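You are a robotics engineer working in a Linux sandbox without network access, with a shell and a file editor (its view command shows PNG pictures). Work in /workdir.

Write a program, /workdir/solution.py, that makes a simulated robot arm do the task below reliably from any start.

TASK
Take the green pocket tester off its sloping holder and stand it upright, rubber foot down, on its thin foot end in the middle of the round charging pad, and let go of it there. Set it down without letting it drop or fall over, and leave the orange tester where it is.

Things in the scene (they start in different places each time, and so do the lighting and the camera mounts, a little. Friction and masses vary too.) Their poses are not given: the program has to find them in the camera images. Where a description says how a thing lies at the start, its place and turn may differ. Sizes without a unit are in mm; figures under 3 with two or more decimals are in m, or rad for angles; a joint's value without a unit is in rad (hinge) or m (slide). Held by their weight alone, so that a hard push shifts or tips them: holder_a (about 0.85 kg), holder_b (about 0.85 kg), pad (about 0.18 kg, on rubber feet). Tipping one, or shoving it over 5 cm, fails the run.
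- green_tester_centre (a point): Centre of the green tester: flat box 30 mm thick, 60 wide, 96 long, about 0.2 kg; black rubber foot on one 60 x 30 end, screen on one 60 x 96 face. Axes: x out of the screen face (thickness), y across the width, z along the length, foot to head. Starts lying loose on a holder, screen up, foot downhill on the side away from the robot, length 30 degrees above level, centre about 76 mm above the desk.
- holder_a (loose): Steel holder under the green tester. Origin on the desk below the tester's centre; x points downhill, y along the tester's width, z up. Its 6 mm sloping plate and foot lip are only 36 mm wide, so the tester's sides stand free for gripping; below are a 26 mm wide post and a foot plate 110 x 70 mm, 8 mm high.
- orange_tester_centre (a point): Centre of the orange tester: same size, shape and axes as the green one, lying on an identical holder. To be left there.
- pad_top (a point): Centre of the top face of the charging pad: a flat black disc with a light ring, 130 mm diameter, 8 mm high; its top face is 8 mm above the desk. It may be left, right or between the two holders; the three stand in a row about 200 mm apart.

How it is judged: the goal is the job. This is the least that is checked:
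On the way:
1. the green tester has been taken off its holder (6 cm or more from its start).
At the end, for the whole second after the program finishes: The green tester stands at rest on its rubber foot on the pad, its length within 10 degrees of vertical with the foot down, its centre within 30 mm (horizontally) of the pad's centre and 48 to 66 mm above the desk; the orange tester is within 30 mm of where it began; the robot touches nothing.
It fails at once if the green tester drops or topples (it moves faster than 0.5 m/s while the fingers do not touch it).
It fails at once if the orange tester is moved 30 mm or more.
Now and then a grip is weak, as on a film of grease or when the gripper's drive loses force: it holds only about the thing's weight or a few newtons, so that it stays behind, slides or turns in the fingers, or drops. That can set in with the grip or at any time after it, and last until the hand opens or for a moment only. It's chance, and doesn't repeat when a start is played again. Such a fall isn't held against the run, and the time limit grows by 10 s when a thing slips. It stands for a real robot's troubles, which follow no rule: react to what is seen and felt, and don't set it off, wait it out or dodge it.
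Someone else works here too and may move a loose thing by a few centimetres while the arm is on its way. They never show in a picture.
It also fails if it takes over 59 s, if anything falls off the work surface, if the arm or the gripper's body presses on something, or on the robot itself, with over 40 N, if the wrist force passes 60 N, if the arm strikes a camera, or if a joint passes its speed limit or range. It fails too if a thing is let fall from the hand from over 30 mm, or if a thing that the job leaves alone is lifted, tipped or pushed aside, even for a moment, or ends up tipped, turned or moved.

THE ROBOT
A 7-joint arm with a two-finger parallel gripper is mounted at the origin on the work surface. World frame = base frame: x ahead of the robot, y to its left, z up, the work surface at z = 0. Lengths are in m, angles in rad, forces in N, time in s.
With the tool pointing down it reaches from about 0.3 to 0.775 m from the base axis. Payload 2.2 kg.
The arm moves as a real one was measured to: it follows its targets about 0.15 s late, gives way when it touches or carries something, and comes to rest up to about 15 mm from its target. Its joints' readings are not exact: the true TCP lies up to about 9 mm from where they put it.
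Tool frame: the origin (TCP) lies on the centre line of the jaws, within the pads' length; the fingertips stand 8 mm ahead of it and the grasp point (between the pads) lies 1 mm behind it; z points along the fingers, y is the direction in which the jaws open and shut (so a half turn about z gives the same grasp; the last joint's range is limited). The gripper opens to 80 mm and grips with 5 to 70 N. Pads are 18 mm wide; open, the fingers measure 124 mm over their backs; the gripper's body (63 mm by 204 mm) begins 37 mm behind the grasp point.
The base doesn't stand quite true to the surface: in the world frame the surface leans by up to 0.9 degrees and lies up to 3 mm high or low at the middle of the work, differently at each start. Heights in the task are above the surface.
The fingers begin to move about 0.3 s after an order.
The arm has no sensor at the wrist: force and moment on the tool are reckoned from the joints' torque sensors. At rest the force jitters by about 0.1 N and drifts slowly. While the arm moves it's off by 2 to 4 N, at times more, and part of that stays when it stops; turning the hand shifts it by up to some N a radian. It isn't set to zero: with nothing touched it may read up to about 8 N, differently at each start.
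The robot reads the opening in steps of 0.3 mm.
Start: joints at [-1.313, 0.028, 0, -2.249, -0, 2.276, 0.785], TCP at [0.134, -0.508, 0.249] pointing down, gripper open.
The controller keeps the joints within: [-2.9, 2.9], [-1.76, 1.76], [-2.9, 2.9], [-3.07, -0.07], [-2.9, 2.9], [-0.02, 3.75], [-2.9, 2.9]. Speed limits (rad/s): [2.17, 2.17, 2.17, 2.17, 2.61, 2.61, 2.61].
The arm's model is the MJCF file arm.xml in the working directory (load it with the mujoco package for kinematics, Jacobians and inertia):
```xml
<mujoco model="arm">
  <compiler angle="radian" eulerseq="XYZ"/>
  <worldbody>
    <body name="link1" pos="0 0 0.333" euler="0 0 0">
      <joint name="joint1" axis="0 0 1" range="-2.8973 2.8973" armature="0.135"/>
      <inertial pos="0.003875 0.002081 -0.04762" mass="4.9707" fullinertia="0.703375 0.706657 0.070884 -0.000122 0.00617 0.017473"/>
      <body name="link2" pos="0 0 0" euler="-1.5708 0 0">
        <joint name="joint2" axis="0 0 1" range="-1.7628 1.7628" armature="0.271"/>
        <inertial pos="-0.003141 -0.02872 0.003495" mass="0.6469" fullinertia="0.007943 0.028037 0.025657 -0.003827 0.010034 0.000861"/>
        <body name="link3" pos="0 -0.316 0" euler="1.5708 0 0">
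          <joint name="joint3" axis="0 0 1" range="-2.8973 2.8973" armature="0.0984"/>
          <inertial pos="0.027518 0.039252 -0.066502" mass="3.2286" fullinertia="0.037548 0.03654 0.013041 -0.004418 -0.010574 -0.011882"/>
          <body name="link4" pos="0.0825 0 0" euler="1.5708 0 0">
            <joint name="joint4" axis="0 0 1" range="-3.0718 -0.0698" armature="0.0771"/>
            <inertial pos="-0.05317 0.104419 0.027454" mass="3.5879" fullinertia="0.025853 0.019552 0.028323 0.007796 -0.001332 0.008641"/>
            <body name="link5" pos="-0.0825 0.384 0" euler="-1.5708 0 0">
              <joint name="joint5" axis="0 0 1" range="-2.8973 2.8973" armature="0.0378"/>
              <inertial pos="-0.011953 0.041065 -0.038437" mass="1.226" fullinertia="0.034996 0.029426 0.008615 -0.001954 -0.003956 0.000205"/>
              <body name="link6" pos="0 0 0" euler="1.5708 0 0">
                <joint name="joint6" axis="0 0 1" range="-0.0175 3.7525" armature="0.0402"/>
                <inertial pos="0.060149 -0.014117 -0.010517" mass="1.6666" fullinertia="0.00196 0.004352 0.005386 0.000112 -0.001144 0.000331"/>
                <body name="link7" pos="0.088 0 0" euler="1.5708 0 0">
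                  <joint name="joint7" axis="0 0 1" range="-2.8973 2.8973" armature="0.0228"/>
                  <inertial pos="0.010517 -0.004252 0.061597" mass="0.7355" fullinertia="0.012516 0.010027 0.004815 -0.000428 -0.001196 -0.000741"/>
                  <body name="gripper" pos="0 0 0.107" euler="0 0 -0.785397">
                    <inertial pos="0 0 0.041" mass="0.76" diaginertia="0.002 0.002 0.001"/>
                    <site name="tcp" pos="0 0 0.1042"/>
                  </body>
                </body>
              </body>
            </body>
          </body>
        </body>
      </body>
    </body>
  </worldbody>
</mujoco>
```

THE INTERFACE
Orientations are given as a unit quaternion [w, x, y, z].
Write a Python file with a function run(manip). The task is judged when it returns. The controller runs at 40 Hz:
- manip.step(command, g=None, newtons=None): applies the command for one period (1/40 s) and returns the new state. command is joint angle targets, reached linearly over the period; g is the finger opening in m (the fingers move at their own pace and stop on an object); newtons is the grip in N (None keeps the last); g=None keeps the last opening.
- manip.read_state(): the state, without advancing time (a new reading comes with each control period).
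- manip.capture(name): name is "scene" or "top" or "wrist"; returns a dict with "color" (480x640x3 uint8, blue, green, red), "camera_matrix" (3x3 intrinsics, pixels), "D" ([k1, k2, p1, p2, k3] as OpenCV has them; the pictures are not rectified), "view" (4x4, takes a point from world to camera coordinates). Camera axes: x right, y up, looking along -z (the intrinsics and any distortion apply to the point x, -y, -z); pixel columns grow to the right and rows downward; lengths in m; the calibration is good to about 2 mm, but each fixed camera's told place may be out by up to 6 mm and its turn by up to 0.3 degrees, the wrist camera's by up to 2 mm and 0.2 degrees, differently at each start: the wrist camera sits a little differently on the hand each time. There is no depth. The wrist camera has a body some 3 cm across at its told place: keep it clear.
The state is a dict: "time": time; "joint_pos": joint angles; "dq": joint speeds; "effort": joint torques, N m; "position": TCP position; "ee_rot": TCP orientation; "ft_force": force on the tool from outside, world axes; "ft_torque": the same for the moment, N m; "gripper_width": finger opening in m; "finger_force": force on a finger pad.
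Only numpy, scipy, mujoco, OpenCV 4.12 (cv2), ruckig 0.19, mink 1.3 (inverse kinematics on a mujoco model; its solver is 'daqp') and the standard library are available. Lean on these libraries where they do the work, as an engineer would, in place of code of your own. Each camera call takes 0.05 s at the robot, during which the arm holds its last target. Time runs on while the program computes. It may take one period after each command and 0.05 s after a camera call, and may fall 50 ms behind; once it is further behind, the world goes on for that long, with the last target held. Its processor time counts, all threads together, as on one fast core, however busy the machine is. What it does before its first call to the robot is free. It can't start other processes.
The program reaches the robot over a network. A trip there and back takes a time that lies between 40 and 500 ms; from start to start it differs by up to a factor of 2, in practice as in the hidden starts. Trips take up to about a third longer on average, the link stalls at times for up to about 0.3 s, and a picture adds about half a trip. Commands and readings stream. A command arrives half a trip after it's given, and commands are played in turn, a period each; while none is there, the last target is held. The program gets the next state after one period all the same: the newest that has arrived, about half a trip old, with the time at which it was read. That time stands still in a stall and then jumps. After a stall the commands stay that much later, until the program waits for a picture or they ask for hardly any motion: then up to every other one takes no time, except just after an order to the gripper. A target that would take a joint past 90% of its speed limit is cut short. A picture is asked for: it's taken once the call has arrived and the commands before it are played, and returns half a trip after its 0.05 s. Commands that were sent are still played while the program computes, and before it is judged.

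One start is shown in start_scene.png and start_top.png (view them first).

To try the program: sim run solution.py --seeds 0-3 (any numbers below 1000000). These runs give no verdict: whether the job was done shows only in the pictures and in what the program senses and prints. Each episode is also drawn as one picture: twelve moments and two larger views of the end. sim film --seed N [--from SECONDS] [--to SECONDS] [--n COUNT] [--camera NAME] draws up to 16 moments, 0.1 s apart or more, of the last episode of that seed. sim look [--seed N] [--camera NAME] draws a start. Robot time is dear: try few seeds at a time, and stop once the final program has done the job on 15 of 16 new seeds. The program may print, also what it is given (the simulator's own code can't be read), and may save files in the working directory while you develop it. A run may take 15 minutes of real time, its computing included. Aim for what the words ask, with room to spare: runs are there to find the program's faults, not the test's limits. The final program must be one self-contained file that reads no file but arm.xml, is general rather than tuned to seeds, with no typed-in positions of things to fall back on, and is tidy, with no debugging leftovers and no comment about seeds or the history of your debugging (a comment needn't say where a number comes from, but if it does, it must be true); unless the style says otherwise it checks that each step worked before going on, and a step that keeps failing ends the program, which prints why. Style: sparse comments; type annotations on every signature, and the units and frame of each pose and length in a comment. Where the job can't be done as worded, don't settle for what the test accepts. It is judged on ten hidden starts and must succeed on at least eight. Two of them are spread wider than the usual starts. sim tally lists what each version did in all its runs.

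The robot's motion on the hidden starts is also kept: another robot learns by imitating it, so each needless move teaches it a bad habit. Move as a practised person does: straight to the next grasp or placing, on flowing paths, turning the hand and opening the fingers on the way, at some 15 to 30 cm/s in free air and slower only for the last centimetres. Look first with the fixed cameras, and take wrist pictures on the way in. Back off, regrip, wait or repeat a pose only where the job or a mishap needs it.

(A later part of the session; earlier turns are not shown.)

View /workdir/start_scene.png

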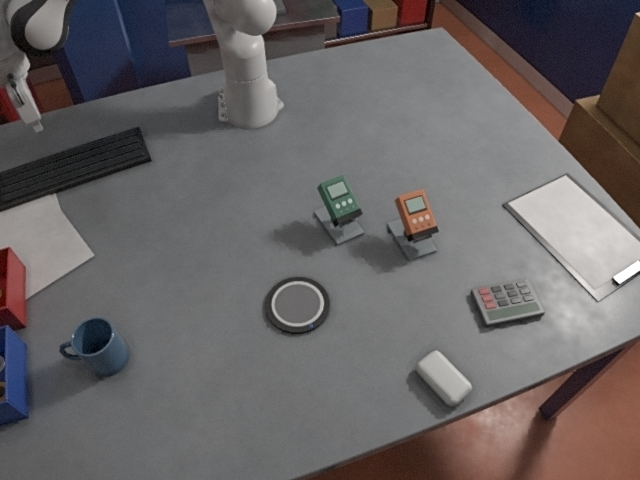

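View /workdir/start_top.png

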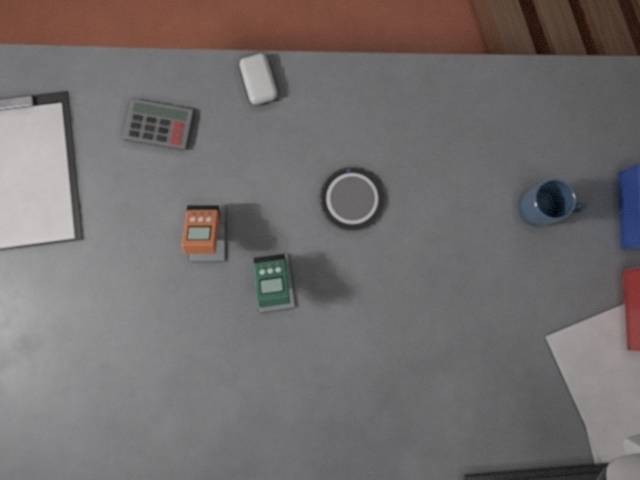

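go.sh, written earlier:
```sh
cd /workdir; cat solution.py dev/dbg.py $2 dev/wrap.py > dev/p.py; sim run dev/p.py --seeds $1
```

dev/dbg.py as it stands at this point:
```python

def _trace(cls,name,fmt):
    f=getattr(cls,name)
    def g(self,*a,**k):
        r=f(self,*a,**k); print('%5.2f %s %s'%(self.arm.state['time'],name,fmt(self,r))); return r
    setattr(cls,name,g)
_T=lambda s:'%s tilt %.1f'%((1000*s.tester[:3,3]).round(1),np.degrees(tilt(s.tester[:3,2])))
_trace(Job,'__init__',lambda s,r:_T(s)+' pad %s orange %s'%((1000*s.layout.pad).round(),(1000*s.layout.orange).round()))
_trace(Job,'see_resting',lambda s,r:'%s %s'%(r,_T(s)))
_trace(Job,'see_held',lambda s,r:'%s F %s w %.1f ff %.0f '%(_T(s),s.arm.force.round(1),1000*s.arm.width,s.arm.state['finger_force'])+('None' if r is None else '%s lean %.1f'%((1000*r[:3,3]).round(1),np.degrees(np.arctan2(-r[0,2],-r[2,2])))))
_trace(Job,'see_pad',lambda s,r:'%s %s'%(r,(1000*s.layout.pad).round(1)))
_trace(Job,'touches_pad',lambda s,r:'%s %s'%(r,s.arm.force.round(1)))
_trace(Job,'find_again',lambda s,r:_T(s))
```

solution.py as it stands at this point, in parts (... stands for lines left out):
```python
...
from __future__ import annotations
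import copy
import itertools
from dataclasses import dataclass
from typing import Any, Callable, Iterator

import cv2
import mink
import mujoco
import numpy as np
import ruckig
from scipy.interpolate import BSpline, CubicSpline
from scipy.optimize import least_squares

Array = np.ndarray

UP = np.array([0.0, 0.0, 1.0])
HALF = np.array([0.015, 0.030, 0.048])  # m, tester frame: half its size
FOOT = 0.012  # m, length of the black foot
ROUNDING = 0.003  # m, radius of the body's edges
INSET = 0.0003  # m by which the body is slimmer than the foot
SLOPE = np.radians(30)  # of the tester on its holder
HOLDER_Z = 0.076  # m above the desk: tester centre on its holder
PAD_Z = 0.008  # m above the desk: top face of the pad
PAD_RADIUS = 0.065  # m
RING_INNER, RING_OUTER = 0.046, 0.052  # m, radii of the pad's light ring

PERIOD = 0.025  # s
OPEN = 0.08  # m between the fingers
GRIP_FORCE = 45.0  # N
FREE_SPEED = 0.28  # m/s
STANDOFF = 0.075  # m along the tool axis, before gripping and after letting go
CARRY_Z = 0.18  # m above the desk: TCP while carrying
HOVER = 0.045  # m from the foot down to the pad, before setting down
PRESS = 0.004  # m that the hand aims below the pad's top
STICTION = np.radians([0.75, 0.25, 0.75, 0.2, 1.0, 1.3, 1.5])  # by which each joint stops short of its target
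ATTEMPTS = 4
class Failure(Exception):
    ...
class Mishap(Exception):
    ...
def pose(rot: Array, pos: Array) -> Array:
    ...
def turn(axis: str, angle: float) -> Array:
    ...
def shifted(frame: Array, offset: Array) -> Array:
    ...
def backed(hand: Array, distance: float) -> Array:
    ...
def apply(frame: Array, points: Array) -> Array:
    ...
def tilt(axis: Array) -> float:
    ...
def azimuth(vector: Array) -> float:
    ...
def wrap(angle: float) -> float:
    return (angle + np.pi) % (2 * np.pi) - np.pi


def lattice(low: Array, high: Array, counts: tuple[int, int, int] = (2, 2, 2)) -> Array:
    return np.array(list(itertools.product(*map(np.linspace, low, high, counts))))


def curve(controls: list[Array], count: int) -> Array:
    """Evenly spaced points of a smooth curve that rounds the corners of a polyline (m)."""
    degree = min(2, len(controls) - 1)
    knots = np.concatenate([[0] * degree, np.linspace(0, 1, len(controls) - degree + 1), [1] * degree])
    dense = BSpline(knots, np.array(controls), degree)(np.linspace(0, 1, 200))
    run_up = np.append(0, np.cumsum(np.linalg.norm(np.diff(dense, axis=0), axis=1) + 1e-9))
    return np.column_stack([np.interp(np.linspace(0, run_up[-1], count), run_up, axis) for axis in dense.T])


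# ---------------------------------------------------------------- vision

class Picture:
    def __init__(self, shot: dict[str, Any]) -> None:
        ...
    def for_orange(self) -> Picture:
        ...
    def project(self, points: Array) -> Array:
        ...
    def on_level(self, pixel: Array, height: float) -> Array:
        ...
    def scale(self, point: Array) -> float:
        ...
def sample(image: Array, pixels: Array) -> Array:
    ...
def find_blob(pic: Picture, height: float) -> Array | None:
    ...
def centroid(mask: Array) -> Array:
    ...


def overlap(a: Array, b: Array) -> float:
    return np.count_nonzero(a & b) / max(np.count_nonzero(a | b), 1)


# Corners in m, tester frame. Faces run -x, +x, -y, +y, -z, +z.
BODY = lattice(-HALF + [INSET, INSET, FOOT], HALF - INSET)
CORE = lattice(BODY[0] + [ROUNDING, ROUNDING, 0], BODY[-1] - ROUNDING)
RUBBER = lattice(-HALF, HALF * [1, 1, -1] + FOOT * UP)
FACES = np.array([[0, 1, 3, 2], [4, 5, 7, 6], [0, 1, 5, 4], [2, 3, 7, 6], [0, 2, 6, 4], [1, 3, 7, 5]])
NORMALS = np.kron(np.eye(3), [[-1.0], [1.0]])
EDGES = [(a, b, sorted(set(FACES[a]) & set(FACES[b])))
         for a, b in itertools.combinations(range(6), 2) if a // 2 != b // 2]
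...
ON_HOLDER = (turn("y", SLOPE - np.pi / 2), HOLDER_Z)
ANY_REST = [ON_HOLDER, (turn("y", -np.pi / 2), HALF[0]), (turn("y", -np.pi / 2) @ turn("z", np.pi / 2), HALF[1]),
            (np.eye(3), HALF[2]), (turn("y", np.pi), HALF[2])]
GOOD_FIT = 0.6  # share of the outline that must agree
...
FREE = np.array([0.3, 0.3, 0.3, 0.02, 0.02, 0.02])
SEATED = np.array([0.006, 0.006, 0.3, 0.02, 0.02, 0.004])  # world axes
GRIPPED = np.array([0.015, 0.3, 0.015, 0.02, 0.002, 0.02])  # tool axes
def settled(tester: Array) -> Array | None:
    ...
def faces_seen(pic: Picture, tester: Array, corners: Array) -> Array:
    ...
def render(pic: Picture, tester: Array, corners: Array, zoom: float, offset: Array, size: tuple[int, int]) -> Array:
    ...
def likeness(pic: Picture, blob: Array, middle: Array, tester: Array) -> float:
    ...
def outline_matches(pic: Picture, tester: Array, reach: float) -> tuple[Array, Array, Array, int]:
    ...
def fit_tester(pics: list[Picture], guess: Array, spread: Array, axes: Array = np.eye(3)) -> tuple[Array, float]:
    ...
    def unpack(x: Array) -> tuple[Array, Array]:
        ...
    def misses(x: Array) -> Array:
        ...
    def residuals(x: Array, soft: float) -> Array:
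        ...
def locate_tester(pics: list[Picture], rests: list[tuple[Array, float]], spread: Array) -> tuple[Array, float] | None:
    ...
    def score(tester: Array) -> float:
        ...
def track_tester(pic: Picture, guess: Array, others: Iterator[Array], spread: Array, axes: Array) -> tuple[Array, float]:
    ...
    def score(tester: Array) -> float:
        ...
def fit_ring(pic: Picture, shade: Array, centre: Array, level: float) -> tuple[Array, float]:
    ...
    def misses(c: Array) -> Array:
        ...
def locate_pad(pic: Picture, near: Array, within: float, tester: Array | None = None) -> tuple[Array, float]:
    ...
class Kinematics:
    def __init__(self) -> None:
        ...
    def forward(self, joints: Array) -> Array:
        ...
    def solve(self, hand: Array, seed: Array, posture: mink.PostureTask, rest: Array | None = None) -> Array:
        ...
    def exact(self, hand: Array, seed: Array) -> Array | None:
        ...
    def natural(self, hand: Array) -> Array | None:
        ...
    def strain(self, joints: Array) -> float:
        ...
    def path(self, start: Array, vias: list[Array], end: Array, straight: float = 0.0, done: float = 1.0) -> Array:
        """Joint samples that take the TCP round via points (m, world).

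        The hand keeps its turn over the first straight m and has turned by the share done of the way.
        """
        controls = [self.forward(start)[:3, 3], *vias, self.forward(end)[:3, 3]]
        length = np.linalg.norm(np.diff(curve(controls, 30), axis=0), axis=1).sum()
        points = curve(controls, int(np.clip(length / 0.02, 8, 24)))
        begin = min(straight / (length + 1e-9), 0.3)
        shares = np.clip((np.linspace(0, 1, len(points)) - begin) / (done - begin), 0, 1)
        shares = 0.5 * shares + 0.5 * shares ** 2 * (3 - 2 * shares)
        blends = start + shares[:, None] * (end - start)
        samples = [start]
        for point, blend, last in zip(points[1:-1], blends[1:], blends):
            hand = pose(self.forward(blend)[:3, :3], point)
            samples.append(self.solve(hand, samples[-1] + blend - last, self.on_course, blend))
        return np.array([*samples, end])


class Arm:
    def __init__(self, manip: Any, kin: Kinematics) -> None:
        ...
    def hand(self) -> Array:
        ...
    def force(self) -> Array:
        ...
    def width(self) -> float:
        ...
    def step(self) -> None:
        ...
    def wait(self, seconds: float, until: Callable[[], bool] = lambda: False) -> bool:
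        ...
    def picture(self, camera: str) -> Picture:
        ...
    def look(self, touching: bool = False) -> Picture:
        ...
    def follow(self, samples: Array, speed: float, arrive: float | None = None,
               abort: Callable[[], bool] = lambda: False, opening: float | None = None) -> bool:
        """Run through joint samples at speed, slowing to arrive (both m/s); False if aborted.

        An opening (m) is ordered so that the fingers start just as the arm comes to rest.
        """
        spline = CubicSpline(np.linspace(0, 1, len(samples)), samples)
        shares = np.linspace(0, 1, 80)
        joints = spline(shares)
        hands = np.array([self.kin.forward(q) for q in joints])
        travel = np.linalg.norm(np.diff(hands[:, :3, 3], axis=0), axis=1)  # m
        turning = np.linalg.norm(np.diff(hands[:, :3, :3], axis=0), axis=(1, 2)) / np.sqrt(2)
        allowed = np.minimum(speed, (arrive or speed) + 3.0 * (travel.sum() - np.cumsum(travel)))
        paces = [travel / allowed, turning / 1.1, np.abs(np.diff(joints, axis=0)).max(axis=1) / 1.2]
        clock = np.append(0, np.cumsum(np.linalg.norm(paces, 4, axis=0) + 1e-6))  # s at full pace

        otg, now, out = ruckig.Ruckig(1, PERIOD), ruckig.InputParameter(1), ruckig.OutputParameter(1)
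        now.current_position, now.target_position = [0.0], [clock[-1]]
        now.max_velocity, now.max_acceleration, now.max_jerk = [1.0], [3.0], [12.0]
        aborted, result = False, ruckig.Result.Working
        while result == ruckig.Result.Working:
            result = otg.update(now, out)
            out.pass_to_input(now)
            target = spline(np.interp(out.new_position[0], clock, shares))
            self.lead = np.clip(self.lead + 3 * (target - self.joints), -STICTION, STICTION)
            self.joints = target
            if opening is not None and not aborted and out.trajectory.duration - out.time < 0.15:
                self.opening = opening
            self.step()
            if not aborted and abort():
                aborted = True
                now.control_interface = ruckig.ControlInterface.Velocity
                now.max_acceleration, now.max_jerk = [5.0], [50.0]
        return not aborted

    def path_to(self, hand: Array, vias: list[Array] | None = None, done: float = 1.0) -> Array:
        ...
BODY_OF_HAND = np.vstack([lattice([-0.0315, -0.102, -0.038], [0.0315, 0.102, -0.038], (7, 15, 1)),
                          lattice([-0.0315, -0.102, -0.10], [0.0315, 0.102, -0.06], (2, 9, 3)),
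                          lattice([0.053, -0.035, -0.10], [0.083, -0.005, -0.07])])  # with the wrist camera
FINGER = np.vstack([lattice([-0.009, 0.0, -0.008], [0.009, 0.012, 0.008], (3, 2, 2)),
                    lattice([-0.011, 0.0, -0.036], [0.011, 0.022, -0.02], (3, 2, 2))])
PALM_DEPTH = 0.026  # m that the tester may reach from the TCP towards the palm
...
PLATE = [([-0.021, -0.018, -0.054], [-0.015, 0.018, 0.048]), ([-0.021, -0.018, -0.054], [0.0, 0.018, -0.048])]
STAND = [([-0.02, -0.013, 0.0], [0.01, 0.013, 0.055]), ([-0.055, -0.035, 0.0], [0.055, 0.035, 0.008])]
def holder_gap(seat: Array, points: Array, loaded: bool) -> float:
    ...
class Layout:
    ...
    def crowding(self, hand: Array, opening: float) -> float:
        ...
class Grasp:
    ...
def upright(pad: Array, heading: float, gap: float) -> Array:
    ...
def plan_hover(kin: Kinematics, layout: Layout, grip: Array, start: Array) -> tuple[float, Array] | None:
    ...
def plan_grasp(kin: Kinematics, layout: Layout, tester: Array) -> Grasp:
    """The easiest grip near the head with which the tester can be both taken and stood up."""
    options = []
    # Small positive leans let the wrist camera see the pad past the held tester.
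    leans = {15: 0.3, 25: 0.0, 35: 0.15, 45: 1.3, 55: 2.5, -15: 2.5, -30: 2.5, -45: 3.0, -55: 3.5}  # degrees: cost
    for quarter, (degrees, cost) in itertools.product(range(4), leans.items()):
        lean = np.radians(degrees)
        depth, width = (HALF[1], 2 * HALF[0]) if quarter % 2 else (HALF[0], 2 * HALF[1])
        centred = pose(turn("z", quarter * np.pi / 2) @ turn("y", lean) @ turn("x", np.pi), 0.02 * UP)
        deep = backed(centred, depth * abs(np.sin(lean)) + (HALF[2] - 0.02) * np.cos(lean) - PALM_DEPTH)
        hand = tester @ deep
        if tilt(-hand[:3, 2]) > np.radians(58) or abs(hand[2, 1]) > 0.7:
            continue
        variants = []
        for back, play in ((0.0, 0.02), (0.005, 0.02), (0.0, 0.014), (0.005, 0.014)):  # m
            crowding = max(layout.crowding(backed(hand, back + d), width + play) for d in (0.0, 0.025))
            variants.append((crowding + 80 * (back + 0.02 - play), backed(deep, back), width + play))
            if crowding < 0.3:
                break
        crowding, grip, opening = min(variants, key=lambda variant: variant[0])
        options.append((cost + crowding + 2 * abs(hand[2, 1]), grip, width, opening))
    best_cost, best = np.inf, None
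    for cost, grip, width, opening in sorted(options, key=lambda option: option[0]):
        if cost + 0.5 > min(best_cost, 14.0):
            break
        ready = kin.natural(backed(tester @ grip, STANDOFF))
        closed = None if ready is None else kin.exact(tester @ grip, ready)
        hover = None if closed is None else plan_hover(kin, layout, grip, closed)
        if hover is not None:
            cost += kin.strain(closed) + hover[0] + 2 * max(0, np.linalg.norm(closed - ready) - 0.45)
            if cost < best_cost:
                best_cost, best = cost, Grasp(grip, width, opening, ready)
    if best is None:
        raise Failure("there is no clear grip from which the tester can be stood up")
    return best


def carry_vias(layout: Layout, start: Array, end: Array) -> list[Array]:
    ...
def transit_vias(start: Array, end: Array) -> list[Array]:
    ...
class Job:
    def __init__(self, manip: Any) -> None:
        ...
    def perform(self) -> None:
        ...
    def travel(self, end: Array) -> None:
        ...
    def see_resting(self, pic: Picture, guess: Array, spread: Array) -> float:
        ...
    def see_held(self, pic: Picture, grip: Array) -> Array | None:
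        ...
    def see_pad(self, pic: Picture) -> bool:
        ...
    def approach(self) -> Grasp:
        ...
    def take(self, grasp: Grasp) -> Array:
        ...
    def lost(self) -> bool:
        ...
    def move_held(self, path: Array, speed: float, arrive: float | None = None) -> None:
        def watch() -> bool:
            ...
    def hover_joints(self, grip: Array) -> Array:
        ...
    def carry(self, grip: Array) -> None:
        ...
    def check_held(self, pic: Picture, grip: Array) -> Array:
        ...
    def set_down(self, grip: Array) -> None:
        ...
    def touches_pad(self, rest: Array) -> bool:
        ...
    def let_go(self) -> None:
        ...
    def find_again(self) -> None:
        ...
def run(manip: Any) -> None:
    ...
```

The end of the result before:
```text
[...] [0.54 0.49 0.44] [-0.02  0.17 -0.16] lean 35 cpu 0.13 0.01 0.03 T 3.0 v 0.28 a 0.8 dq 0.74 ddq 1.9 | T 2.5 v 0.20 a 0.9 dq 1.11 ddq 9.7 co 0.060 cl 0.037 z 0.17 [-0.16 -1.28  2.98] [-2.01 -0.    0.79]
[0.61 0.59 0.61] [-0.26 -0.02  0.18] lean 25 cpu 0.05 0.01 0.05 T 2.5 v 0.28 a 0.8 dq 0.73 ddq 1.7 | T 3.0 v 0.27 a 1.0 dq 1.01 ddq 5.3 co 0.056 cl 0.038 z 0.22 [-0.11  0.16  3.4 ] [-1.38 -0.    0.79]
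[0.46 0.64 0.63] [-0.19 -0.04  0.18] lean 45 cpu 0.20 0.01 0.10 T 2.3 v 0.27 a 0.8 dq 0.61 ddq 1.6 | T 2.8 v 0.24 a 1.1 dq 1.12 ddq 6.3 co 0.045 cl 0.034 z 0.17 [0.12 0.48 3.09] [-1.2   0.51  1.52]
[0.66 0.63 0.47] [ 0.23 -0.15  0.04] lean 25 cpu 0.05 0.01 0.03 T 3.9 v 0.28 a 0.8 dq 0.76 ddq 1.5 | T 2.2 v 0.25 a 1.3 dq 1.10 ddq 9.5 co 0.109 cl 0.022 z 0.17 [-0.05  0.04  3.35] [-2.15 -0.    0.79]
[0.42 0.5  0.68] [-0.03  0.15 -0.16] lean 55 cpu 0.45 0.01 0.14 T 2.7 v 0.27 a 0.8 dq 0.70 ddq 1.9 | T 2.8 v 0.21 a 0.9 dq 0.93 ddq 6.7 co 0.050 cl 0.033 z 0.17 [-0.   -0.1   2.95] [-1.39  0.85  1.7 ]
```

```bash
cd /workdir; python - <<'E'
s=open('solution.py').read()
def rep(a,b):
    global s
    assert s.count(a)>=1,a
    s=s.replace(a,b)
rep("ROUNDING = 0.003  # m, radius of the body's edges\nINSET = 0.0003  # m by which the body is slimmer than the foot","ROUNDING = 0.0035  # m, radius of the body's edges")
rep("FOOT = 0.012","FOOT = 0.013");rep("lattice(-HALF + [INSET, INSET, FOOT], HALF - INSET)","lattice(-HALF + FOOT * UP, HALF)")
rep("{15: 0.3, 25: 0.0, 35: 0.15, 45: 1.3, 55: 2.5, -15: 2.5, -30","{25: 0.1, 35: 0.0, 45: 1.2, 55: 2.5, -30")
rep('''def curve(controls: list[Array], count: int) -> Array:
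    """Evenly spaced points of a smooth curve that rounds the corners of a polyline (m)."""
    degree = min(2, len(controls) - 1)
    knots = np.concatenate([[0] * degree, np.linspace(0, 1, len(controls) - degree + 1), [1] * degree])
    dense = BSpline(knots, np.array(controls), degree)(np.linspace(0, 1, 200))
''','''def rounded(controls: Array, degree: int) -> BSpline:
    """A smooth curve over [0, 1] that rounds the corners of a polyline."""
    degree = min(degree, len(controls) - 1)
    knots = np.concatenate([[0] * degree, np.linspace(0, 1, len(controls) - degree + 1), [1] * degree])
    return BSpline(knots, controls, degree)


def curve(controls: list[Array], count: int) -> Array:
    """Evenly spaced points (m) along a rounded polyline."""
    dense = rounded(np.array(controls), 2)(np.linspace(0, 1, 200))
''')
rep("CubicSpline(np.linspace(0, 1, len(samples)), samples)","rounded(samples, 4)");rep(", CubicSpline","")
rep("shares = np.linspace(0, 1, 80)","shares = np.linspace(0, 1, 150)")
rep("0.5 * shares + 0.5 * shares ** 2","0.3 * shares + 0.7 * shares ** 2")
open('solution.py','w').write(s)
s=open('dev/dbg.py').read().replace("s.layout.orange)","s.layout.orange[:3,3])").replace("'%s %s'%(r,_T(s))","'%.2f %s'%(r,_T(s))");open('dev/dbg.py','w').write(s)
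E
OMP_NUM_THREADS=1 python dev/replay.py data/run* | grep -E "data|pre"; OMP_NUM_THREADS=1 python dev/plan.py 40 | cut -c38-170 | awk 'NR%3==0'; sh dev/go.sh 6-9
```

```text
data/run_216166_23891.pkl 0.43 (array([550.1, 178.5,  74.6]), -22, 1.0) (array([556.5,  13.7,  75.5]), 20, 1.0) (array([ 648. , -107.9,    8. ]), 1.0) (array([ 642.4, -106.8,    8. ]), 1.0)
   pre [552.3 180.3  81.8] [60.4  0.2 29.6] -20.7 1.0
data/run_216166_35796.pkl 0.31 (array([523.4,   3.8,  72.2]), 27, 1.0) (array([517. , 208.4,  71.8]), 6, 1.0) (array([ 604.5, -143. ,    8. ]), 1.0) (array([ 613.7, -150.3,    8. ]), 1.0)
   pre [524.7  -4.9  77.7] [59.5 -0.  30.5] 27.7 1.0
data/run_216778_12367.pkl 0.32 (array([ 575.1, -266.9,   75.3]), -12, 1.0) (array([551.5,  21.8,  76.3]), -16, 1.0) (array([677.7, 201. ,   8. ]), 1.0) (array([672. , 203.7,   8. ]), 1.0)
   pre [ 582.9 -271.1   82.9] [60.  -0.2 30. ] -11.0 1.0
data/run_216782_24245.pkl 0.34 (array([423.4, 183.7,  71.7]), 6, 0.99) (array([ 572.2, -209. ,   74.5]), -34, 1.0) (array([451.1, -89.5,   8. ]), 1.0) (array([451.4, -93.4,   8. ]), 1.0)
   pre [430.8 182.4  77.6] [59.8 -0.3 30.2] 7.0 0.98
data/run_216785_8312.pkl 0.33 (array([ 521.3, -186.5,   74. ]), 5, 1.0) (array([545.7,  44.9,  75.4]), -8, 1.0) (array([605.2, 245.1,   8. ]), 1.0) (array([594.1, 248.4,   8. ]), 1.0)
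   pre [ 521.7 -194.1   76.4] [60.   0.3 30. ] 4.1 0.99
data/run_216798_31740.pkl 0.34 (array([556.2,  49.1,  72.2]), -4, 1.0) (array([592.4, 148.6,  72. ]), -3, 1.0) (array([ 427.8, -186. ,    8. ]), 1.0) (array([ 433.1, -182.5,    8. ]), 1.0)
   pre [561.2  53.7  80.6] [60.9  0.2 29.1] -4.0 1.0
lean 35 cpu 0.09 0.02 0.05 T 3.3 v 0.28 a 1.6 dq 0.55 ddq 2.2 | T 2.2 v 0.23 a 1.3 dq 1.14 ddq 7.8 co 0.068 cl 0.033 z 0.17 [0.11 0.2
lean 35 cpu 0.07 0.02 0.04 T 3.6 v 0.28 a 1.7 dq 0.68 ddq 2.6 | T 2.3 v 0.24 a 1.3 dq 1.07 ddq 5.5 co 0.045 cl 0.037 z 0.17 [-0.22 -0
lean 35 cpu 0.05 0.02 0.04 T 3.9 v 0.28 a 1.8 dq 0.59 ddq 3.3 | T 2.3 v 0.22 a 1.3 dq 1.13 ddq 7.8 co 0.194 cl 0.026 z 0.17 [0.1  0.1
lean 45 cpu 0.08 0.01 0.04 T 3.4 v 0.28 a 1.4 dq 0.74 ddq 2.9 | T 2.6 v 0.25 a 1.2 dq 1.04 ddq 5.9 co 0.103 cl 0.035 z 0.17 [-0.09 -0
lean 35 cpu 0.10 0.01 0.06 T 3.6 v 0.28 a 1.7 dq 0.70 ddq 3.1 | T 2.1 v 0.21 a 0.9 dq 1.11 ddq 5.5 co 0.146 cl 0.034 z 0.17 [-0.16 -0
lean 45 cpu 0.22 0.01 0.09 T 3.7 v 0.28 a 1.5 dq 0.59 ddq 3.1 | T 2.5 v 0.27 a 1.3 dq 1.01 ddq 3.8 co 0.011 cl 0.039 z 0.22 [0.03 0.1
lean 45 cpu 0.15 0.01 0.07 T 3.5 v 0.28 a 1.5 dq 0.75 ddq 2.4 | T 2.5 v 0.22 a 0.9 dq 1.08 ddq 5.1 co 0.078 cl 0.033 z 0.17 [-0.06 -0
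lean 35 cpu 0.13 0.01 0.08 T 3.9 v 0.28 a 1.8 dq 0.70 ddq 2.9 | T 2.3 v 0.24 a 1.2 dq 0.96 ddq 4.4 co 0.141 cl 0.036 z 0.17 [-0.17 -0
lean 45 cpu 0.21 0.01 0.10 T 3.0 v 0.27 a 1.5 dq 0.61 ddq 2.3 | T 2.5 v 0.22 a 1.0 dq 1.02 ddq 5.0 co 0.091 cl 0.034 z 0.17 [0.1  0.5
lean 35 cpu 0.16 0.02 0.10 T 3.1 v 0.28 a 1.4 dq 0.58 ddq 2.8 | T 2.4 v 0.21 a 0.9 dq 1.08 ddq 6.0 co 0.047 cl 0.033 z 0.17 [0.14 0.2
lean 35 cpu 0.14 0.01 0.09 T 3.8 v 0.28 a 1.6 dq 0.71 ddq 2.9 | T 2.6 v 0.25 a 1.2 dq 0.90 ddq 4.2 co 0.104 cl 0.036 z 0.17 [-0.13 -1
lean 35 cpu 0.08 0.01 0.03 T 3.0 v 0.28 a 1.6 dq 0.75 ddq 2.6 | T 2.5 v 0.21 a 0.9 dq 1.09 ddq 6.0 co 0.060 cl 0.036 z 0.17 [-0.16 -1
lean 35 cpu 0.04 0.01 0.03 T 3.9 v 0.28 a 1.8 dq 0.63 ddq 3.2 | T 2.2 v 0.25 a 1.3 dq 1.08 ddq 6.5 co 0.102 cl 0.021 z 0.17 [-0.03 -0
seed 6: ran (36.46 s, 1.04 s of it while the program computed)
  peaks (forces smoothed over 0.04 s; joint_speed as a share of its limit): {'wrist_N': 11.05, 'joint_speed': 0.56}
  printed:
     0.51 __init__ [565.6 296.3  72.6] tilt 60.0 pad [682. -27.   8.] orange [ 577. -245.   76.]
     5.30 see_resting 1.00 [570.8 297.4  84.7] tilt 60.2
     8.43 see_held [568.5 298.2  84.6] tilt 64.3 F [-2.8  0.3  7.1] w 0.3 ff 4 [ 26.7 -12.   16.6] lean 38.0
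    10.8 s: the fingers missed the tester
    13.28 find_again [540.9 403.2  21.8] tilt 90.4
    16.58 see_resting 1.00 [537.4 411.4  20.8] tilt 89.8
    18.60 see_held [536.7 410.   21.8] tilt 89.5 F [-4.1  1.1 -1.4] w 59.5 ff 45 [14.5  1.7 30.4] lean 34.8
    22.50 see_held [682.3 -47.5  99.1] tilt 1.2 F [-8.4 -3.1 -0.6] w 59.5 ff 45 [14.1  0.1 31.4] lean 34.3
    22.50 see_pad True [692.7 -33.1  19.8]
    24.17 see_held [686.6 -17.1  66.9] tilt 1.3 F [-9.7 -2.3  5.3] w 59.5 ff 45 [13.7 -0.2 31.6] lean 33.1
    24.17 see_pad True [693.6 -31.4  20.7]
    25.72 see_held [699.7  -2.3 114.3] tilt 1.1 F [-3.9 -1.7 -0. ] w 59.5 ff 45 [13.9  0.1 31.9] lean 33.7
    25.72 see_pad True [694.1 -32.1  20. ]
    27.54 see_held [688.2 -61.6  67.2] tilt 0.8 F [-5.7 -3.5  2.8] w 59.5 ff 45 [13.6  0.  31.8] lean 33.5
    27.54 see_pad True [692.6 -31.7  19. ]
    28.93 see_held [684.8 -53.6 112.3] tilt 0.5 F [-6.3 -5.  -1.4] w 59.5 ff 45 [13.9  0.1 31.8] lean 33.8
    28.93 see_pad True [693.4 -33.1  19.6]
    30.75 see_held [692.7  -7.   66.7] tilt 1.5 F [-7.7 -1.9  3.9] w 59.5 ff 45 [13.8  0.  31.6] lean 33.7
    30.75 see_pad True [693.8 -30.6  19.9]
    32.19 see_held [696.5  -8.4 112.7] tilt 1.6 F [-7.2 -2.9  0.3] w 59.5 ff 45 [14.4  0.3 31.4] lean 34.5
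    32.19 see_pad True [694.3 -31.9  20.1]
    33.98 see_held [693.8 -59.8  69.5] tilt 1.6 F [-6.1 -3.7  3.8] w 59.5 ff 45 [13.7  0.2 31.6] lean 33.8
    33.98 see_pad True [692.9 -31.7  19. ]
    Stopped: the tester does not come to stand square on the pad.
    /workdir/data/run_217254_38758.pkl
seed 7: ran (37.29 s, 1.28 s of it while the program computed)
  peaks (forces smoothed over 0.04 s; joint_speed as a share of its limit): {'wrist_N': 15.59, 'joint_speed': 0.56}
  printed:
     0.53 __init__ [446.  282.3  72.1] tilt 60.0 pad [ 596. -251.    8.] orange [544.  31.  75.]
     5.12 see_resting 1.00 [452.8 282.3  83.8] tilt 60.4
     7.32 see_held [454.  284.3  83.6] tilt 64.9 F [-1.9  0.1 15.5] w 26.6 ff 28 [26.6 -9.8 13.5] lean 38.1
    9.5 s: the fingers missed the tester
    12.42 find_again [427.  352.4  35.6] tilt 90.8
    15.95 see_resting 1.00 [422.7 356.2  33.9] tilt 90.0
    17.85 see_held [426.1 355.9  32.4] tilt 90.7 F [-3.7 -1.3 -0.8] w 30.8 ff 43 [ 3.8 -9.2 39.5] lean -4.9
    23.31 see_held [ 585.1 -268.2   94.4] tilt 2.6 F [-2.4 -1.9 -3. ] w 30.8 ff 43 [ 0.1 -7.1 40.5] lean -6.4
    23.31 see_pad True [ 604.4 -260.8   16.6]
    25.01 see_held [ 613.9 -241.6   60.7] tilt 2.3 F [-3.  -2.5 -0.6] w 30.8 ff 43 [ 0.1 -7.9 40.3] lean -6.4
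    25.01 see_pad True [ 604.  -260.6   16.5]
    26.47 see_held [ 617.2 -232.3  110.3] tilt 1.7 F [-3.5 -0.9 -3.3] w 30.8 ff 43 [ 0.3 -8.4 40.8] lean -6.2
    26.47 see_pad True [ 604.5 -261.7   17.6]
    28.32 see_held [ 598.1 -287.2   65.9] tilt 1.3 F [-2.  -2.8  0.3] w 30.8 ff 43 [-0.2 -6.7 38.2] lean -6.9
    28.32 see_pad True [ 603.3 -260.7   15.1]
    29.68 see_held [ 594.6 -282.5  109.5] tilt 1.7 F [-1.4 -0.8 -3.2] w 30.8 ff 43 [-0.3 -6.  37.9] lean -7.0
    29.68 see_pad True [ 603.7 -262.1   15.9]
    31.48 see_held [ 611.7 -240.8   61. ] tilt 0.4 F [-1.8 -0.4  2. ] w 30.8 ff 43 [-0.4 -6.  39.1] lean -6.9
    31.48 see_pad True [ 604.  -260.6   16.5]
    32.88 see_held [ 616.4 -238.7  107. ] tilt 1.7 F [-1.3 -1.5 -1.5] w 30.8 ff 43 [-0.3 -5.9 38.6] lean -7.0
    32.88 see_pad True [ 604.2 -261.8   17. ]
    34.82 see_held [ 595.4 -286.8   67.4] tilt 1.4 F [-3.  -1.3 -0.5] w 30.8 ff 43 [-0.2 -6.3 37.7] lean -7.0
    34.82 see_pad True [ 603.3 -260.6   15.2]
    Stopped: the tester does not come to stand square on the pad.
    /workdir/data/run_217258_15904.pkl
seed 8: ran (16.29 s, 0.38 s of it while the program computed)
  peaks (forces smoothed over 0.04 s; joint_speed as a share of its limit): {'wrist_N': 3.68, 'joint_speed': 0.42}; upsets: ['pad was moved 16 mm at 8.2 s']
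  printed:
     0.67 __init__ [ 515.3 -124.5   70.9] tilt 59.9 pad [473. 101.   8.] orange [502. 254.  72.]
     4.39 see_resting 1.00 [ 514.3 -128.9   78.5] tilt 59.8
     6.28 see_held [ 514.3 -127.6   79.1] tilt 58.1 F [6.  1.5 2.5] w 59.9 ff 45 [-0.6 -4.  28.1] lean 33.3
     9.43 see_held [472.4 101.1  93. ] tilt 1.3 F [ 4.5  0.9 -2. ] w 59.9 ff 45 [-0.4 -1.2 27.6] lean 34.2
     9.43 see_pad True [486.6 110.9  12.8]
    11.32 see_held [486.9 109.7  61.8] tilt 0.1 F [ 6.7  0.1 -0.4] w 59.9 ff 45 [-0.5 -1.3 27.6] lean 34.0
    11.32 see_pad True [485.6 111.6  12.3]
    12.58 touches_pad True [ 5.5 -0.7  2.8]
    14.75 see_resting 1.00 [490.5 107.3  58.6] tilt 1.5
    14.75 see_pad True [485.4 108.9  11.4]
    The tester stands on the pad, 5 mm from its centre, leaning 1.5 degrees.
    /workdir/data/run_217235_28153.pkl
seed 9: ran (26.72 s, 0.82 s of it while the program computed)
  peaks (forces smoothed over 0.04 s; joint_speed as a share of its limit): {'wrist_N': 10.57, 'joint_speed': 0.55}; upsets: ['pad was moved 22 mm at 19.7 s']
  printed:
     0.38 __init__ [606.4 113.1  72.7] tilt 60.0 pad [ 504. -312.    8.] orange [549.   1.  75.]
     4.45 see_resting 1.00 [609.6 109.2  79.4] tilt 60.4
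     7.52 see_held [607.3 109.2  78.8] tilt 59.9 F [-3.2 -0.7  7. ] w 0.3 ff 10 [ 26.1 -10.7  22.3] lean 43.6
    9.8 s: the fingers missed the tester
    11.60 find_again [615.9 221.1  12.9] tilt 89.0
    14.48 see_resting 1.00 [604.3 226.3  16.2] tilt 90.0
    16.26 see_held [603.6 225.4  16.4] tilt 89.9 F [-1.9  2.1 -0.1] w 59.9 ff 45 [ 4.6  3.6 26.1] lean 45.4
    20.44 see_held [ 493.9 -325.8   98.5] tilt 2.7 F [-4.9  3.2 -4.7] w 59.9 ff 45 [ 6.   0.2 27.1] lean 42.3
    20.44 see_pad True [ 489.2 -338.2   18.4]
    22.06 see_held [ 489.9 -337.    66.3] tilt 0.8 F [-3.5  4.1 -4.5] w 59.9 ff 45 [ 6.   0.2 26.7] lean 42.6
    22.06 see_pad True [ 490.3 -336.6   16.9]
    23.24 touches_pad True [-3.1  4.4 -1.1]
    25.23 see_resting 0.97 [ 500.5 -329.9   63.5] tilt 3.7
    25.23 see_pad True [ 491.5 -338.1   18.7]
    The tester stands on the pad, 12 mm from its centre, leaning 3.7 degrees.
    /workdir/data/run_217249_13021.pkl
seed 6 drawn, picture: /workdir/pics/film_12_6.png
seed 7 drawn, picture: /workdir/pics/film_12_7.png
seed 8 drawn, picture: /workdir/pics/film_12_8.png
seed 9 drawn, picture: /workdir/pics/film_12_9.png
4 run
```

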